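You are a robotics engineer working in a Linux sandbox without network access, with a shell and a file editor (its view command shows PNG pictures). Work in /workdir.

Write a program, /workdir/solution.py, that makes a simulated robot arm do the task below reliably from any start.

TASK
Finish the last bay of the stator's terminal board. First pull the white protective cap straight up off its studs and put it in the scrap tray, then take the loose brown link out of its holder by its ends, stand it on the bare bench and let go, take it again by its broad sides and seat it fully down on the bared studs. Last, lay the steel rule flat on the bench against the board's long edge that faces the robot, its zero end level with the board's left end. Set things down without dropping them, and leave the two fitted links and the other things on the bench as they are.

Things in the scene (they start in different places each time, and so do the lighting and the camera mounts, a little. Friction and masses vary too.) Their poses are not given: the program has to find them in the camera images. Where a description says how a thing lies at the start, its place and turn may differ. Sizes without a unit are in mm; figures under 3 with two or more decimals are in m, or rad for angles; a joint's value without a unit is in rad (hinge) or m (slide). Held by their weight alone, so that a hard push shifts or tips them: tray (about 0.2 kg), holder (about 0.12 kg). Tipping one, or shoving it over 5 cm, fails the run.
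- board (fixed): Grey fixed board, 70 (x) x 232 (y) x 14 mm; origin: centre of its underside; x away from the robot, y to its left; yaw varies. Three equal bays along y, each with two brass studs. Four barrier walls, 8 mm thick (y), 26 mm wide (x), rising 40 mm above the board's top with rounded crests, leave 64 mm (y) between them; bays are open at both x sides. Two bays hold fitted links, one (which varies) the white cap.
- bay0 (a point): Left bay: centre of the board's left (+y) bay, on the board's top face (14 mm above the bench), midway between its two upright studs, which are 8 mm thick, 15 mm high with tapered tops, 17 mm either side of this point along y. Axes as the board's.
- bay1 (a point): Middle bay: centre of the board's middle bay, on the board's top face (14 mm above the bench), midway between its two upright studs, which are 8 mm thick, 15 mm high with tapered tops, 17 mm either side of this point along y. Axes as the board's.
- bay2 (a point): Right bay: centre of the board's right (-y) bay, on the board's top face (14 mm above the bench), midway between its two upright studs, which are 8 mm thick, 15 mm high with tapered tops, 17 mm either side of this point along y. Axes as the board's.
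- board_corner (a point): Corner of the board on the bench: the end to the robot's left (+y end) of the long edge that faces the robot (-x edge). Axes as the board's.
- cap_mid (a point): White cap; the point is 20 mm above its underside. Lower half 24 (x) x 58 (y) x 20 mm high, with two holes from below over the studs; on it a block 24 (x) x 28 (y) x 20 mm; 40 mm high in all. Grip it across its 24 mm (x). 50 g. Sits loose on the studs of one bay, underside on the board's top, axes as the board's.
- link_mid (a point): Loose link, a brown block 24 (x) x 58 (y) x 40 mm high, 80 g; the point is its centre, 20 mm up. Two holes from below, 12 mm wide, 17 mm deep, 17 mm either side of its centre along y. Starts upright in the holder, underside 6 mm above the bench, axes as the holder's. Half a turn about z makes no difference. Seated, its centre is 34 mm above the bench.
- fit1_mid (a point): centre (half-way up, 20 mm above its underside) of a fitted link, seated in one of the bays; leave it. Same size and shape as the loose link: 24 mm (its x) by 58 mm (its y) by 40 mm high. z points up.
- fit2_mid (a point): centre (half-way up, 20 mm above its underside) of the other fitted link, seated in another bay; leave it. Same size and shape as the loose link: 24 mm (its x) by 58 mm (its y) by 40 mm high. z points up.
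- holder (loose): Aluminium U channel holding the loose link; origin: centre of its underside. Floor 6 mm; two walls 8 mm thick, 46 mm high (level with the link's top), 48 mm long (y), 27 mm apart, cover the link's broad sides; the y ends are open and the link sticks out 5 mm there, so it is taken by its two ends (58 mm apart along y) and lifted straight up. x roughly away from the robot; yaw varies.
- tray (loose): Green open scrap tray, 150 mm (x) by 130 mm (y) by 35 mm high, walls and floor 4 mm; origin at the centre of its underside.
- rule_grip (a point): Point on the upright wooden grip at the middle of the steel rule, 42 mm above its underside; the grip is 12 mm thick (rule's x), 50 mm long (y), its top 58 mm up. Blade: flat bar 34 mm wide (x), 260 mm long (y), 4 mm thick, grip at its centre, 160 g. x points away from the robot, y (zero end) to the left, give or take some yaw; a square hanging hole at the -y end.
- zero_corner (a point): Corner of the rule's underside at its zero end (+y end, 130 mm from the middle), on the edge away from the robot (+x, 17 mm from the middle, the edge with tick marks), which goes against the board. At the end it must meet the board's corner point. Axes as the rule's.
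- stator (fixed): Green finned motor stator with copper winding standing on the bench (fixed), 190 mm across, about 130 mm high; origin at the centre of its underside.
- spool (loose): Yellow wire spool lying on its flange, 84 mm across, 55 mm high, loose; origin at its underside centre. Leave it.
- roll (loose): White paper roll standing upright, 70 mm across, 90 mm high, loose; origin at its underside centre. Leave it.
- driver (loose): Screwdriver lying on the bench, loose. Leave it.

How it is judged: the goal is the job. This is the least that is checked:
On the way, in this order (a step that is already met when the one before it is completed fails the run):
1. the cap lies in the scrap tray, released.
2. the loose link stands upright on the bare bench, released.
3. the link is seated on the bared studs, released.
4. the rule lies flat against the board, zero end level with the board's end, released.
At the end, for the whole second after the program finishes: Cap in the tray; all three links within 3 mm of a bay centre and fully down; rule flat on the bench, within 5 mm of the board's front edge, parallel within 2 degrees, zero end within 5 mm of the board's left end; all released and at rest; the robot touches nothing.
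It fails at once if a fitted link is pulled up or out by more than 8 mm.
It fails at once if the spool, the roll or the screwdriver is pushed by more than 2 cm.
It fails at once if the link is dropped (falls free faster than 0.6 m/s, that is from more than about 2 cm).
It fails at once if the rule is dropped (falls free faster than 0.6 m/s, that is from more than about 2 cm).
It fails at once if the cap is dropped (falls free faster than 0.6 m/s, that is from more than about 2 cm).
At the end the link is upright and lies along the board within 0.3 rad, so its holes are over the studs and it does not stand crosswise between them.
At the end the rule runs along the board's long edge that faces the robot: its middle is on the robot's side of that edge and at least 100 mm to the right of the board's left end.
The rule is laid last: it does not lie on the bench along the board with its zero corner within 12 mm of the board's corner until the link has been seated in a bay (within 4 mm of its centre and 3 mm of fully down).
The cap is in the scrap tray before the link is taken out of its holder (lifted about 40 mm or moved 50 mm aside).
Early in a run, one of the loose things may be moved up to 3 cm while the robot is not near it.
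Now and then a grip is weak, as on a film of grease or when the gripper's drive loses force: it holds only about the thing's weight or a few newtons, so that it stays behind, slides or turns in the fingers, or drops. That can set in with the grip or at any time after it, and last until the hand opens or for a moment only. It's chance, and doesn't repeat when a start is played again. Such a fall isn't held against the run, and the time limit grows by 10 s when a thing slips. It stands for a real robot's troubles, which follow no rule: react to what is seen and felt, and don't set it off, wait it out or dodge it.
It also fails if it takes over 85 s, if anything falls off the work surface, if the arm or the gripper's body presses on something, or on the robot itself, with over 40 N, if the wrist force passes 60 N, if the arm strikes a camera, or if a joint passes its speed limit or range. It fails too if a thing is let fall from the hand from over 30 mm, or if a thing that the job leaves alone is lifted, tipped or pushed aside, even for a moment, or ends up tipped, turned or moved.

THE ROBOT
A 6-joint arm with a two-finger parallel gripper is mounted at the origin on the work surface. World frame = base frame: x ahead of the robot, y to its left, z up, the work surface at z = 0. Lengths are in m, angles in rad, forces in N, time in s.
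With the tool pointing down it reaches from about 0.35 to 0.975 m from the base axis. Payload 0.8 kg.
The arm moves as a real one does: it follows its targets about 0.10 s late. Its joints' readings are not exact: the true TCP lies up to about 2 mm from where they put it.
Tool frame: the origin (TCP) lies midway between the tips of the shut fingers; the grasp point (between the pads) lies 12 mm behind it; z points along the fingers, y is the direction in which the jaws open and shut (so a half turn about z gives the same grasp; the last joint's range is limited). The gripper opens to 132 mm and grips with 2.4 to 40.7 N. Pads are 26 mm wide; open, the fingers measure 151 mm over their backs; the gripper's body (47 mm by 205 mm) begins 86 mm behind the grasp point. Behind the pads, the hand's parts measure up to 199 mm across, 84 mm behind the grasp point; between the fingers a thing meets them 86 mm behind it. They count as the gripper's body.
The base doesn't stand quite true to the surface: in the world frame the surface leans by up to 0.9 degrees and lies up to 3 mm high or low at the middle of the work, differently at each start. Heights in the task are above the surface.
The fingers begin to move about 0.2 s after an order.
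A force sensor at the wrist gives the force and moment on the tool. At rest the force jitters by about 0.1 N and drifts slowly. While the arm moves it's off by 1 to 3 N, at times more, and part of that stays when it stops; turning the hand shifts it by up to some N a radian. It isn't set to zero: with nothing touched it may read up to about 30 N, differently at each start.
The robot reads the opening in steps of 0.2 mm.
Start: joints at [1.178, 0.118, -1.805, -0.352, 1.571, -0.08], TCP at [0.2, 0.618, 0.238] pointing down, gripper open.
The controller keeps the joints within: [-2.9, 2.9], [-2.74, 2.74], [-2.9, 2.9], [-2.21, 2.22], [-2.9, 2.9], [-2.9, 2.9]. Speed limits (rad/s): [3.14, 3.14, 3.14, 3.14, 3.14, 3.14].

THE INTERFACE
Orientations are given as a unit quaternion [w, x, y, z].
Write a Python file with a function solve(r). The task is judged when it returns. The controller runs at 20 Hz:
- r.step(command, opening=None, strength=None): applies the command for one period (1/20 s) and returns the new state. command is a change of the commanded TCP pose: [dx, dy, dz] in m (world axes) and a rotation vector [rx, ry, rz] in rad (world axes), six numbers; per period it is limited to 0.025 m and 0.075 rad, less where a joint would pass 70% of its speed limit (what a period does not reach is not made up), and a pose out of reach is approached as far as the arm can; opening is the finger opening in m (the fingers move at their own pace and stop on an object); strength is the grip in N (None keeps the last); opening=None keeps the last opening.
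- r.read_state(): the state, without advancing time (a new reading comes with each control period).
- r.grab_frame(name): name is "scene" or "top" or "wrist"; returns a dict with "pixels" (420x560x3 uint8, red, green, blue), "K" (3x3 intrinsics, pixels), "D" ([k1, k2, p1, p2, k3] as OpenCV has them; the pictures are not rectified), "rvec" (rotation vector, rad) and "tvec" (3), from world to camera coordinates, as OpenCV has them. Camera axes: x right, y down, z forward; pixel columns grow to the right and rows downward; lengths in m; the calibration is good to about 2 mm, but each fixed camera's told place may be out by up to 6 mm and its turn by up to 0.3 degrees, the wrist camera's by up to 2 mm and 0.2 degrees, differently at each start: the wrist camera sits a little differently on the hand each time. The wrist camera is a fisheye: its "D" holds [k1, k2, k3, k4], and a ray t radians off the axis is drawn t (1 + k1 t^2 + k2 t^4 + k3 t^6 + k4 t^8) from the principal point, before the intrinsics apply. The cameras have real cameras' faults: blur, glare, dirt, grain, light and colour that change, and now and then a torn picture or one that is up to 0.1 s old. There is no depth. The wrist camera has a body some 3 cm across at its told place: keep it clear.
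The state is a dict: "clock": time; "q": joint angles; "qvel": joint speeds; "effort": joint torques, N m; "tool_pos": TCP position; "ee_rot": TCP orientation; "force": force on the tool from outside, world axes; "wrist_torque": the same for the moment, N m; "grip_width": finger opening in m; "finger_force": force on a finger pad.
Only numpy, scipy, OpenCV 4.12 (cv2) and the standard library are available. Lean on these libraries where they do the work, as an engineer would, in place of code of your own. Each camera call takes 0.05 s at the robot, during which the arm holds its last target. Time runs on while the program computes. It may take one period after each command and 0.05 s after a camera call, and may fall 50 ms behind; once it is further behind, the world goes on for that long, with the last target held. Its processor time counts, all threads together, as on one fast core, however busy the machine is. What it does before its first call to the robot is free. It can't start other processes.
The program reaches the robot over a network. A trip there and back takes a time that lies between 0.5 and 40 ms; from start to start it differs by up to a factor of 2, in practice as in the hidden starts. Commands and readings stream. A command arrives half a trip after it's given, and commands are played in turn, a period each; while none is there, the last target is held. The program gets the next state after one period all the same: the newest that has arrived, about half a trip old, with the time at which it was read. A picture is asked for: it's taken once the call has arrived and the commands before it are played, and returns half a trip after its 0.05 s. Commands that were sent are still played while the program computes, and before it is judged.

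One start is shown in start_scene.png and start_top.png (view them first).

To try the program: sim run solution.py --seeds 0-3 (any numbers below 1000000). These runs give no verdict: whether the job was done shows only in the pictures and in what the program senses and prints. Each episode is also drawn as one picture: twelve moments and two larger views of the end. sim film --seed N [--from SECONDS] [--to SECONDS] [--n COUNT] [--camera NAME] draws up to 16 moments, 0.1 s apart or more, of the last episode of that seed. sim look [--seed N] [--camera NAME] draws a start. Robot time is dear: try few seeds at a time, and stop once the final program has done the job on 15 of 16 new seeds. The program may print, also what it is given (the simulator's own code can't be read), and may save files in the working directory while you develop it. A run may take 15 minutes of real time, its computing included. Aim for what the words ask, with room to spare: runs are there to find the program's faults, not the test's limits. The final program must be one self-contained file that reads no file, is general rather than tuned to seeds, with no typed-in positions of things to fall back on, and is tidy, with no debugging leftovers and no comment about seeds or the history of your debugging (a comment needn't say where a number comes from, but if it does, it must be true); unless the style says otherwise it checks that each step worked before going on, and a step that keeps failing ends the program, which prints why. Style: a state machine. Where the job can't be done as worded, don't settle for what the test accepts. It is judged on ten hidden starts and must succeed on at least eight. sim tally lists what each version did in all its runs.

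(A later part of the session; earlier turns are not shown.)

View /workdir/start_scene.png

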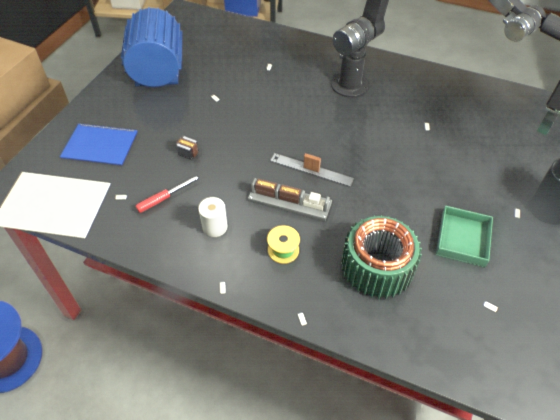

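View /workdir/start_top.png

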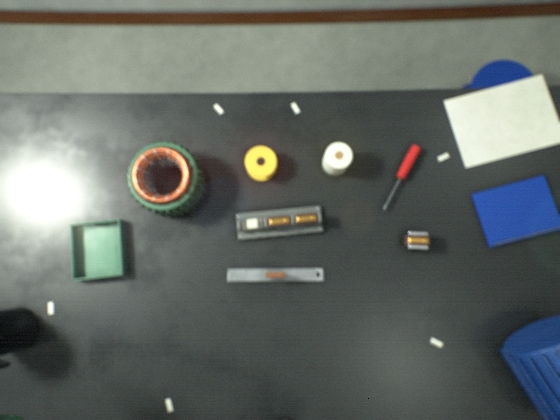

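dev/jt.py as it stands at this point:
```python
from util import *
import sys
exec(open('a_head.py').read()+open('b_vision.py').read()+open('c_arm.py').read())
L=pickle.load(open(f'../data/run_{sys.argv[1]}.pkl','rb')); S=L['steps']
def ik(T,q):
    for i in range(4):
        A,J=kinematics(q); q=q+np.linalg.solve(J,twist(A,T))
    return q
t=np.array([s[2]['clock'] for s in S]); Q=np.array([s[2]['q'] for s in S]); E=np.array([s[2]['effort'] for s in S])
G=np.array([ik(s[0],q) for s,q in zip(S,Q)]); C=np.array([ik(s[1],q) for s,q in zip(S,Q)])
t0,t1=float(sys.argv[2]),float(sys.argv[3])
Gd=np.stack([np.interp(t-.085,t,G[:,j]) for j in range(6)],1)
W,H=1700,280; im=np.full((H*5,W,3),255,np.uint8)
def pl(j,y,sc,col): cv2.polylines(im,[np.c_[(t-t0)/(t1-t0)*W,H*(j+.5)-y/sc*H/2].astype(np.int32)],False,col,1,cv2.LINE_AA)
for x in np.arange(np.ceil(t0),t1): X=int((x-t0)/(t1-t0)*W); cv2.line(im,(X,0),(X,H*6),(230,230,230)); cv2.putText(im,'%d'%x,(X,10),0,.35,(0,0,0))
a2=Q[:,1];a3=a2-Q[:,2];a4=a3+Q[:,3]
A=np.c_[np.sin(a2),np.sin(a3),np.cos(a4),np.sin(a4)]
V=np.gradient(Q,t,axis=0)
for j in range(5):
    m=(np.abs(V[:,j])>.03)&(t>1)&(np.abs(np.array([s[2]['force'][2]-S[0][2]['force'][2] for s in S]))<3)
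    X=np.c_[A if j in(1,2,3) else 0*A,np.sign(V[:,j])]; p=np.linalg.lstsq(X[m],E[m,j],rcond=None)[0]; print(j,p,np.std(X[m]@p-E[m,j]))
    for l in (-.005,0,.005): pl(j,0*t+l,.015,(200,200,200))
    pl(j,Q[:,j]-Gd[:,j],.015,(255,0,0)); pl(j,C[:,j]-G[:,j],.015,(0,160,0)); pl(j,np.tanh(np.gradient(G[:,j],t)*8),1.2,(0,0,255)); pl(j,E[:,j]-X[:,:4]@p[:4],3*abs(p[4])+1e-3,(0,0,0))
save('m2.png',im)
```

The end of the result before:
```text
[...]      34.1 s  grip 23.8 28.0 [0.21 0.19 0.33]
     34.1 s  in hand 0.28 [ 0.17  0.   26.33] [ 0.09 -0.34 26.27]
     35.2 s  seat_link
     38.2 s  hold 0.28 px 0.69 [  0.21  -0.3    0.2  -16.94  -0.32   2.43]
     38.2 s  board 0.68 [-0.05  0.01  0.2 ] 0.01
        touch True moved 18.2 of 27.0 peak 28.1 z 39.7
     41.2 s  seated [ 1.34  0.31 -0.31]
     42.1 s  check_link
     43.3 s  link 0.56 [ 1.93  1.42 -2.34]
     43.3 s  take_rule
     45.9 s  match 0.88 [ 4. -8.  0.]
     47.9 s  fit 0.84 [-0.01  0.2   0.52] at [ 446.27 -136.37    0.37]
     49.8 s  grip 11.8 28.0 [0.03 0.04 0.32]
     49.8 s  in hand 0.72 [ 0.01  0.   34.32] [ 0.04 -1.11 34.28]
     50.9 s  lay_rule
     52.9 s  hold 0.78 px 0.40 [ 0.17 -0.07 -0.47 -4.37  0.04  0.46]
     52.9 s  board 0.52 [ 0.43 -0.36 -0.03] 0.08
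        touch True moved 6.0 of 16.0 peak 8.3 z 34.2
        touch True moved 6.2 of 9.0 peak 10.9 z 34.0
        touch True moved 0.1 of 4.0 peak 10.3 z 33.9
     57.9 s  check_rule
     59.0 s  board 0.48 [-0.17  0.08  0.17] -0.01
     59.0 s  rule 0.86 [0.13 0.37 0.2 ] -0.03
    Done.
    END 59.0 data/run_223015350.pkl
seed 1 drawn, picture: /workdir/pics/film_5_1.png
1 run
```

```bash
cd /workdir/dev; python3 show.py fits 223015350; python3 show.py track 223015350
```

View /workdir/pics/film_5_1.png

View /workdir/pics/m.png

View /workdir/pics/m2.png

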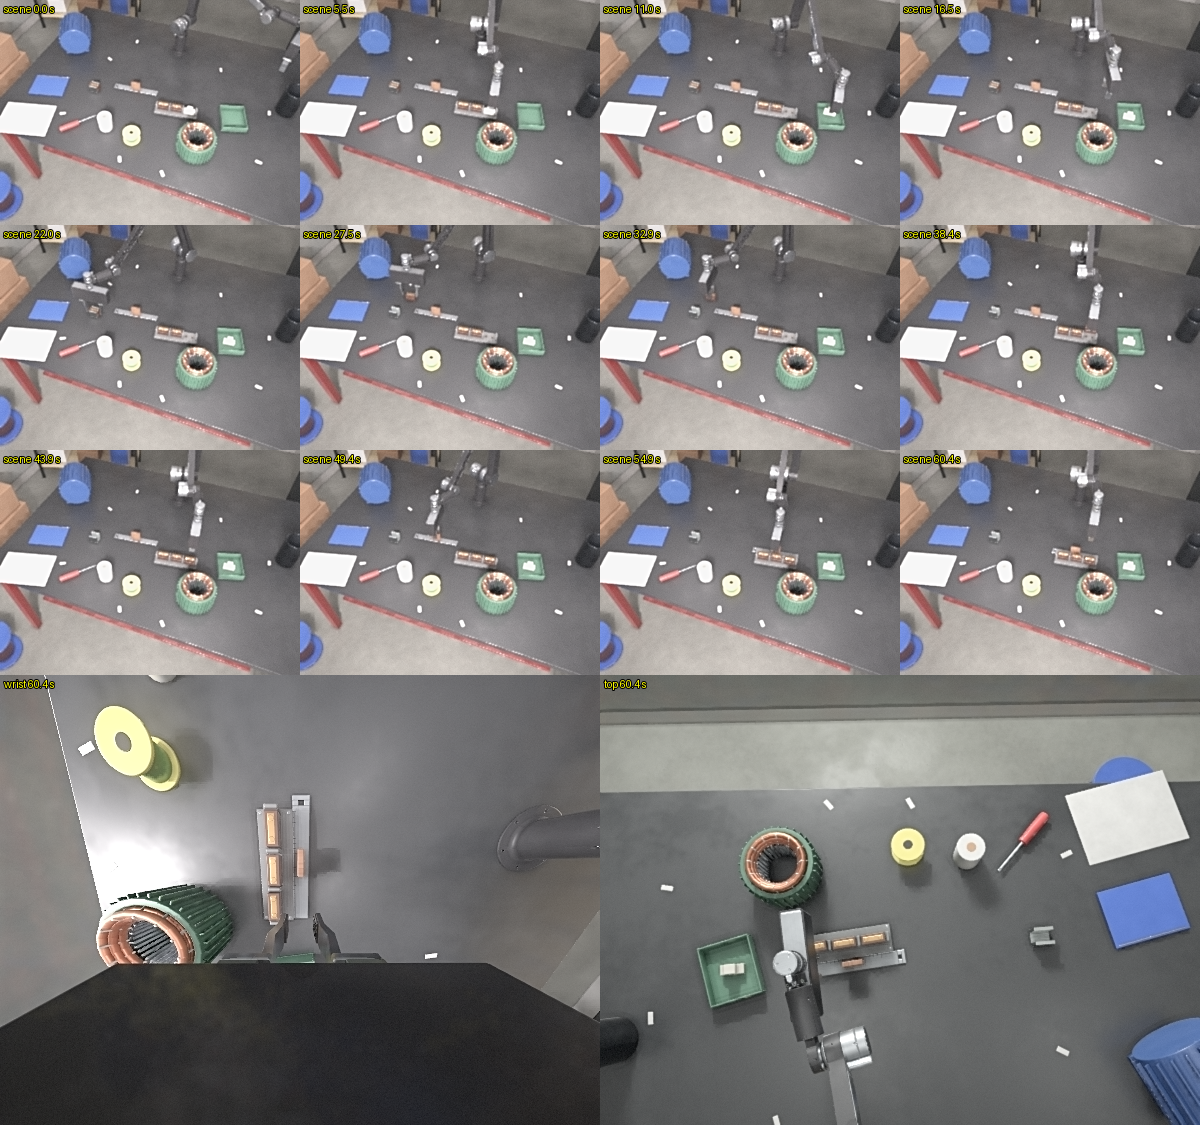

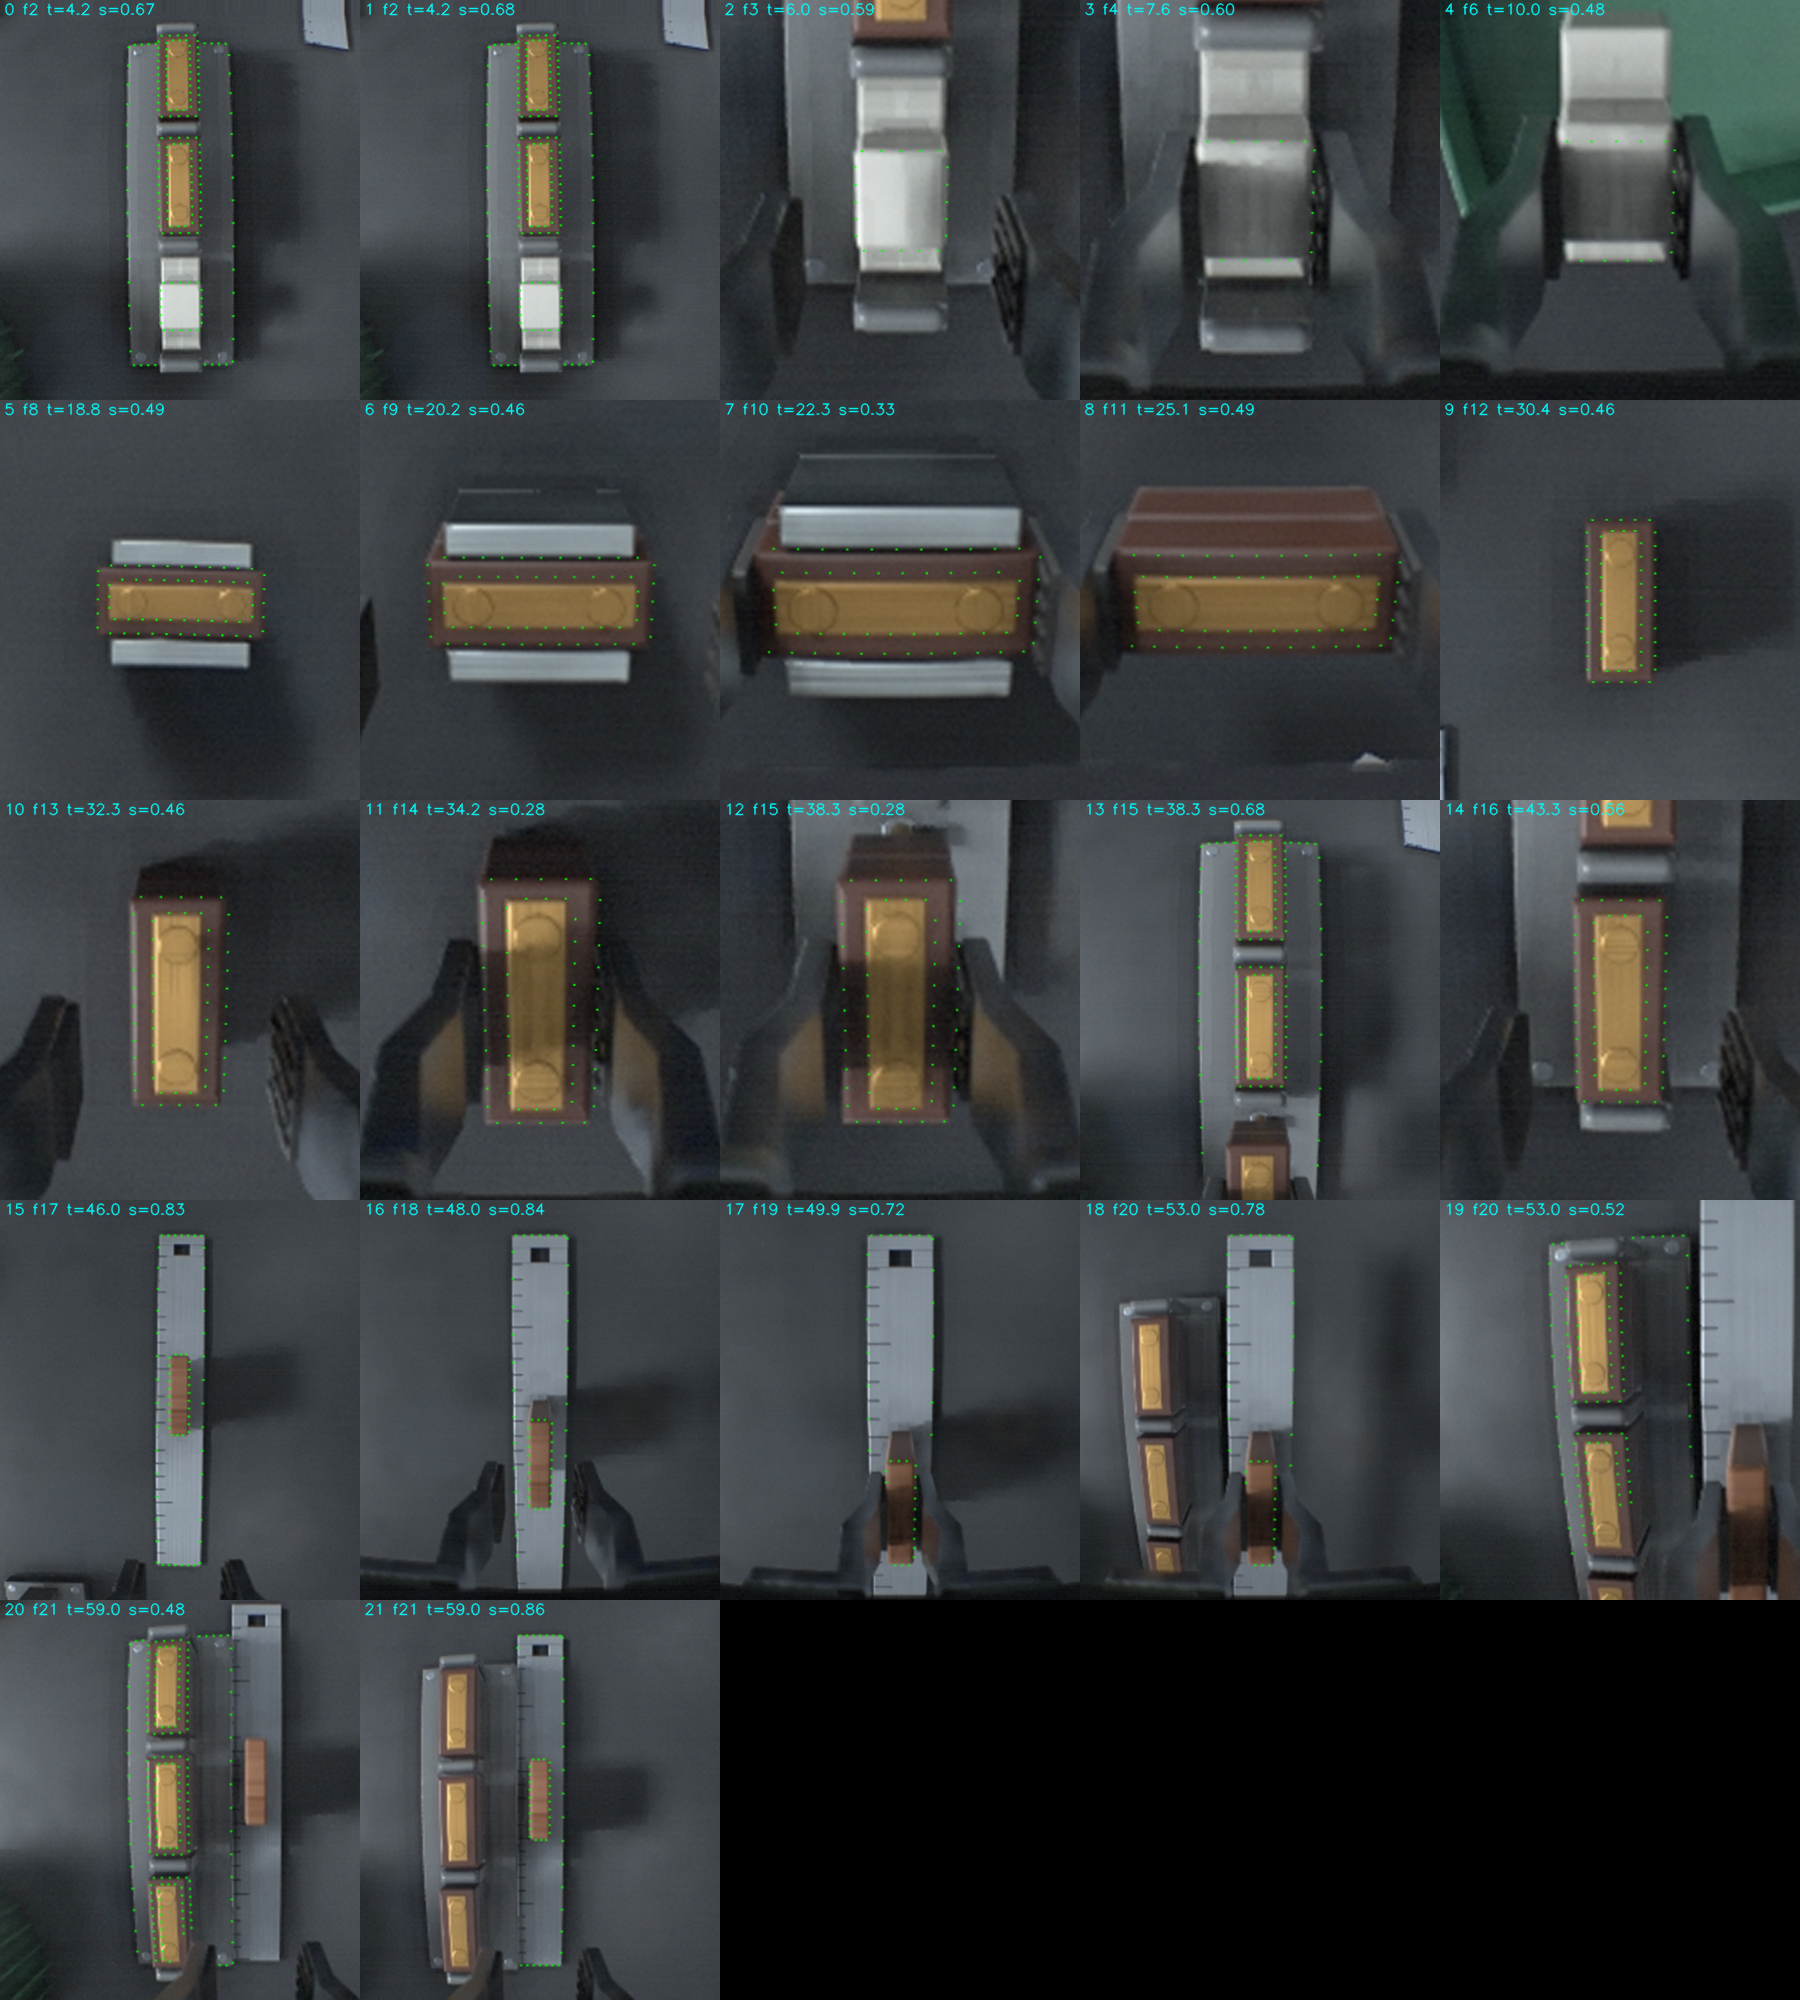

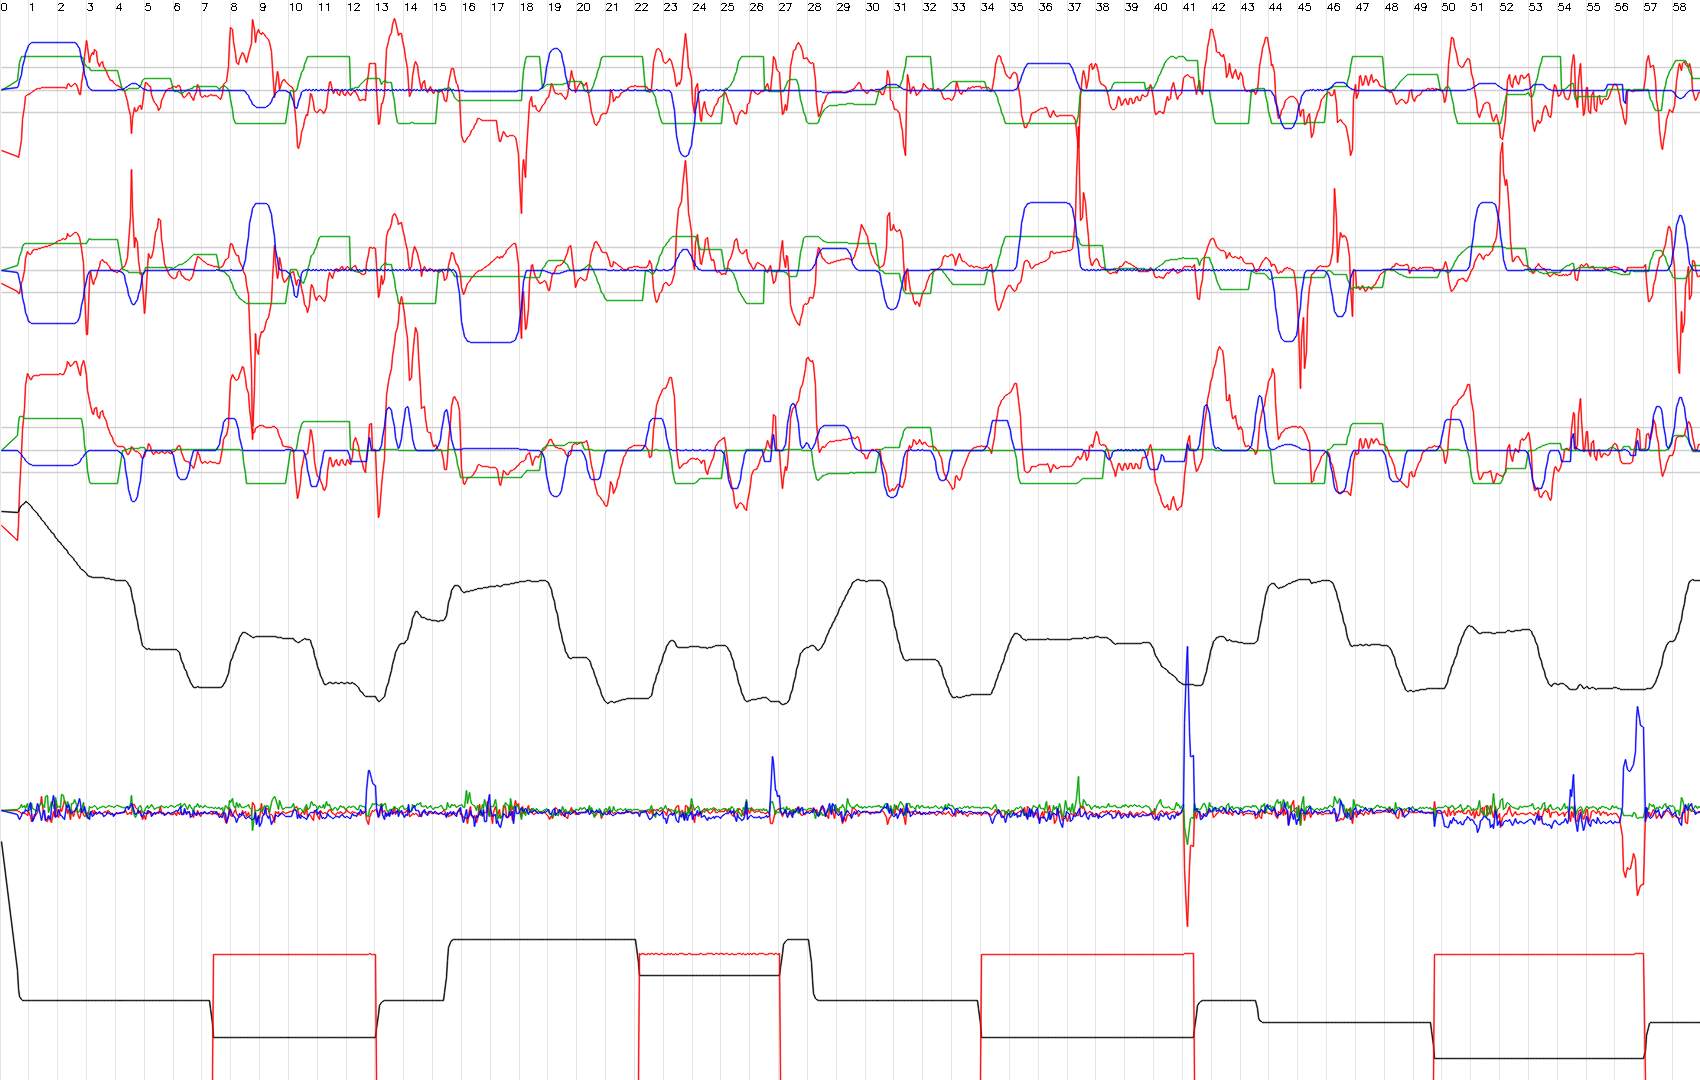

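```bash
cd /workdir/dev; sed -i 's/pl(j,E\[:,j\]-X\[:,:4\]@p\[:4\],3\*abs(p\[4\])+1e-3,(0,0,0))/pl(j,E[:,j]-GR[:,j],[4.5,13.5,10.8,2.1,.3][j],(0,0,0))/; s/^V=np.gradient/GR=np.c_[0*t,[weight_torques(q) for q in Q],-1.95*np.sin(a4),0*t]\nV=np.gradient/' jt.py; python3 jt.py 223015350 30 44 >/dev/null; cat > jp.py <<'E'
exec(open('jt.py').read().replace('print(j,p','(j,p'))
np.set_printoptions(precision=1,suppress=True,linewidth=220,floatmode='fixed')
for i in np.where((t>t0)&(t<t1))[0]: print('%.2f'%t[i],'dq',(G[i,1:4]-G[i-1,1:4])*1e3,'c',(C[i,1:4]-G[i,1:4])*1e3,'e',(Q[i,1:4]-Gd[i,1:4])*1e3,'phi',(E-GR)[i,1:4],'F',S[i][2]['force']-S[0][2]['force'])
E
python3 jp.py 223015350 33.9 35.4;  python3 jp.py 223015350 39.2 42.5; python3 jt.py 223015350 30 44 >/dev/null
```

View /workdir/pics/m2.png

```text
Traceback (most recent call last):
  File "/workdir/dev/jp.py", line 3, in <module>
    for i in np.where((t>t0)&(t<t1))[0]: print('%.2f'%t[i],'dq',(G[i,1:4]-G[i-1,1:4])*1e3,'c',(C[i,1:4]-G[i,1:4])*1e3,'e',(Q[i,1:4]-Gd[i,1:4])*1e3,'phi',(E-GR)[i,1:4],'F',S[i][2]['force']-S[0][2]['force'])
                                                                                                                                                          ~^~~
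ValueError: operands could not be broadcast together with shapes (1148,6) (1148,5) 
Traceback (most recent call last):
  File "/workdir/dev/jp.py", line 3, in <module>
    for i in np.where((t>t0)&(t<t1))[0]: print('%.2f'%t[i],'dq',(G[i,1:4]-G[i-1,1:4])*1e3,'c',(C[i,1:4]-G[i,1:4])*1e3,'e',(Q[i,1:4]-Gd[i,1:4])*1e3,'phi',(E-GR)[i,1:4],'F',S[i][2]['force']-S[0][2]['force'])
                                                                                                                                                          ~^~~
ValueError: operands could not be broadcast together with shapes (1148,6) (1148,5)
```

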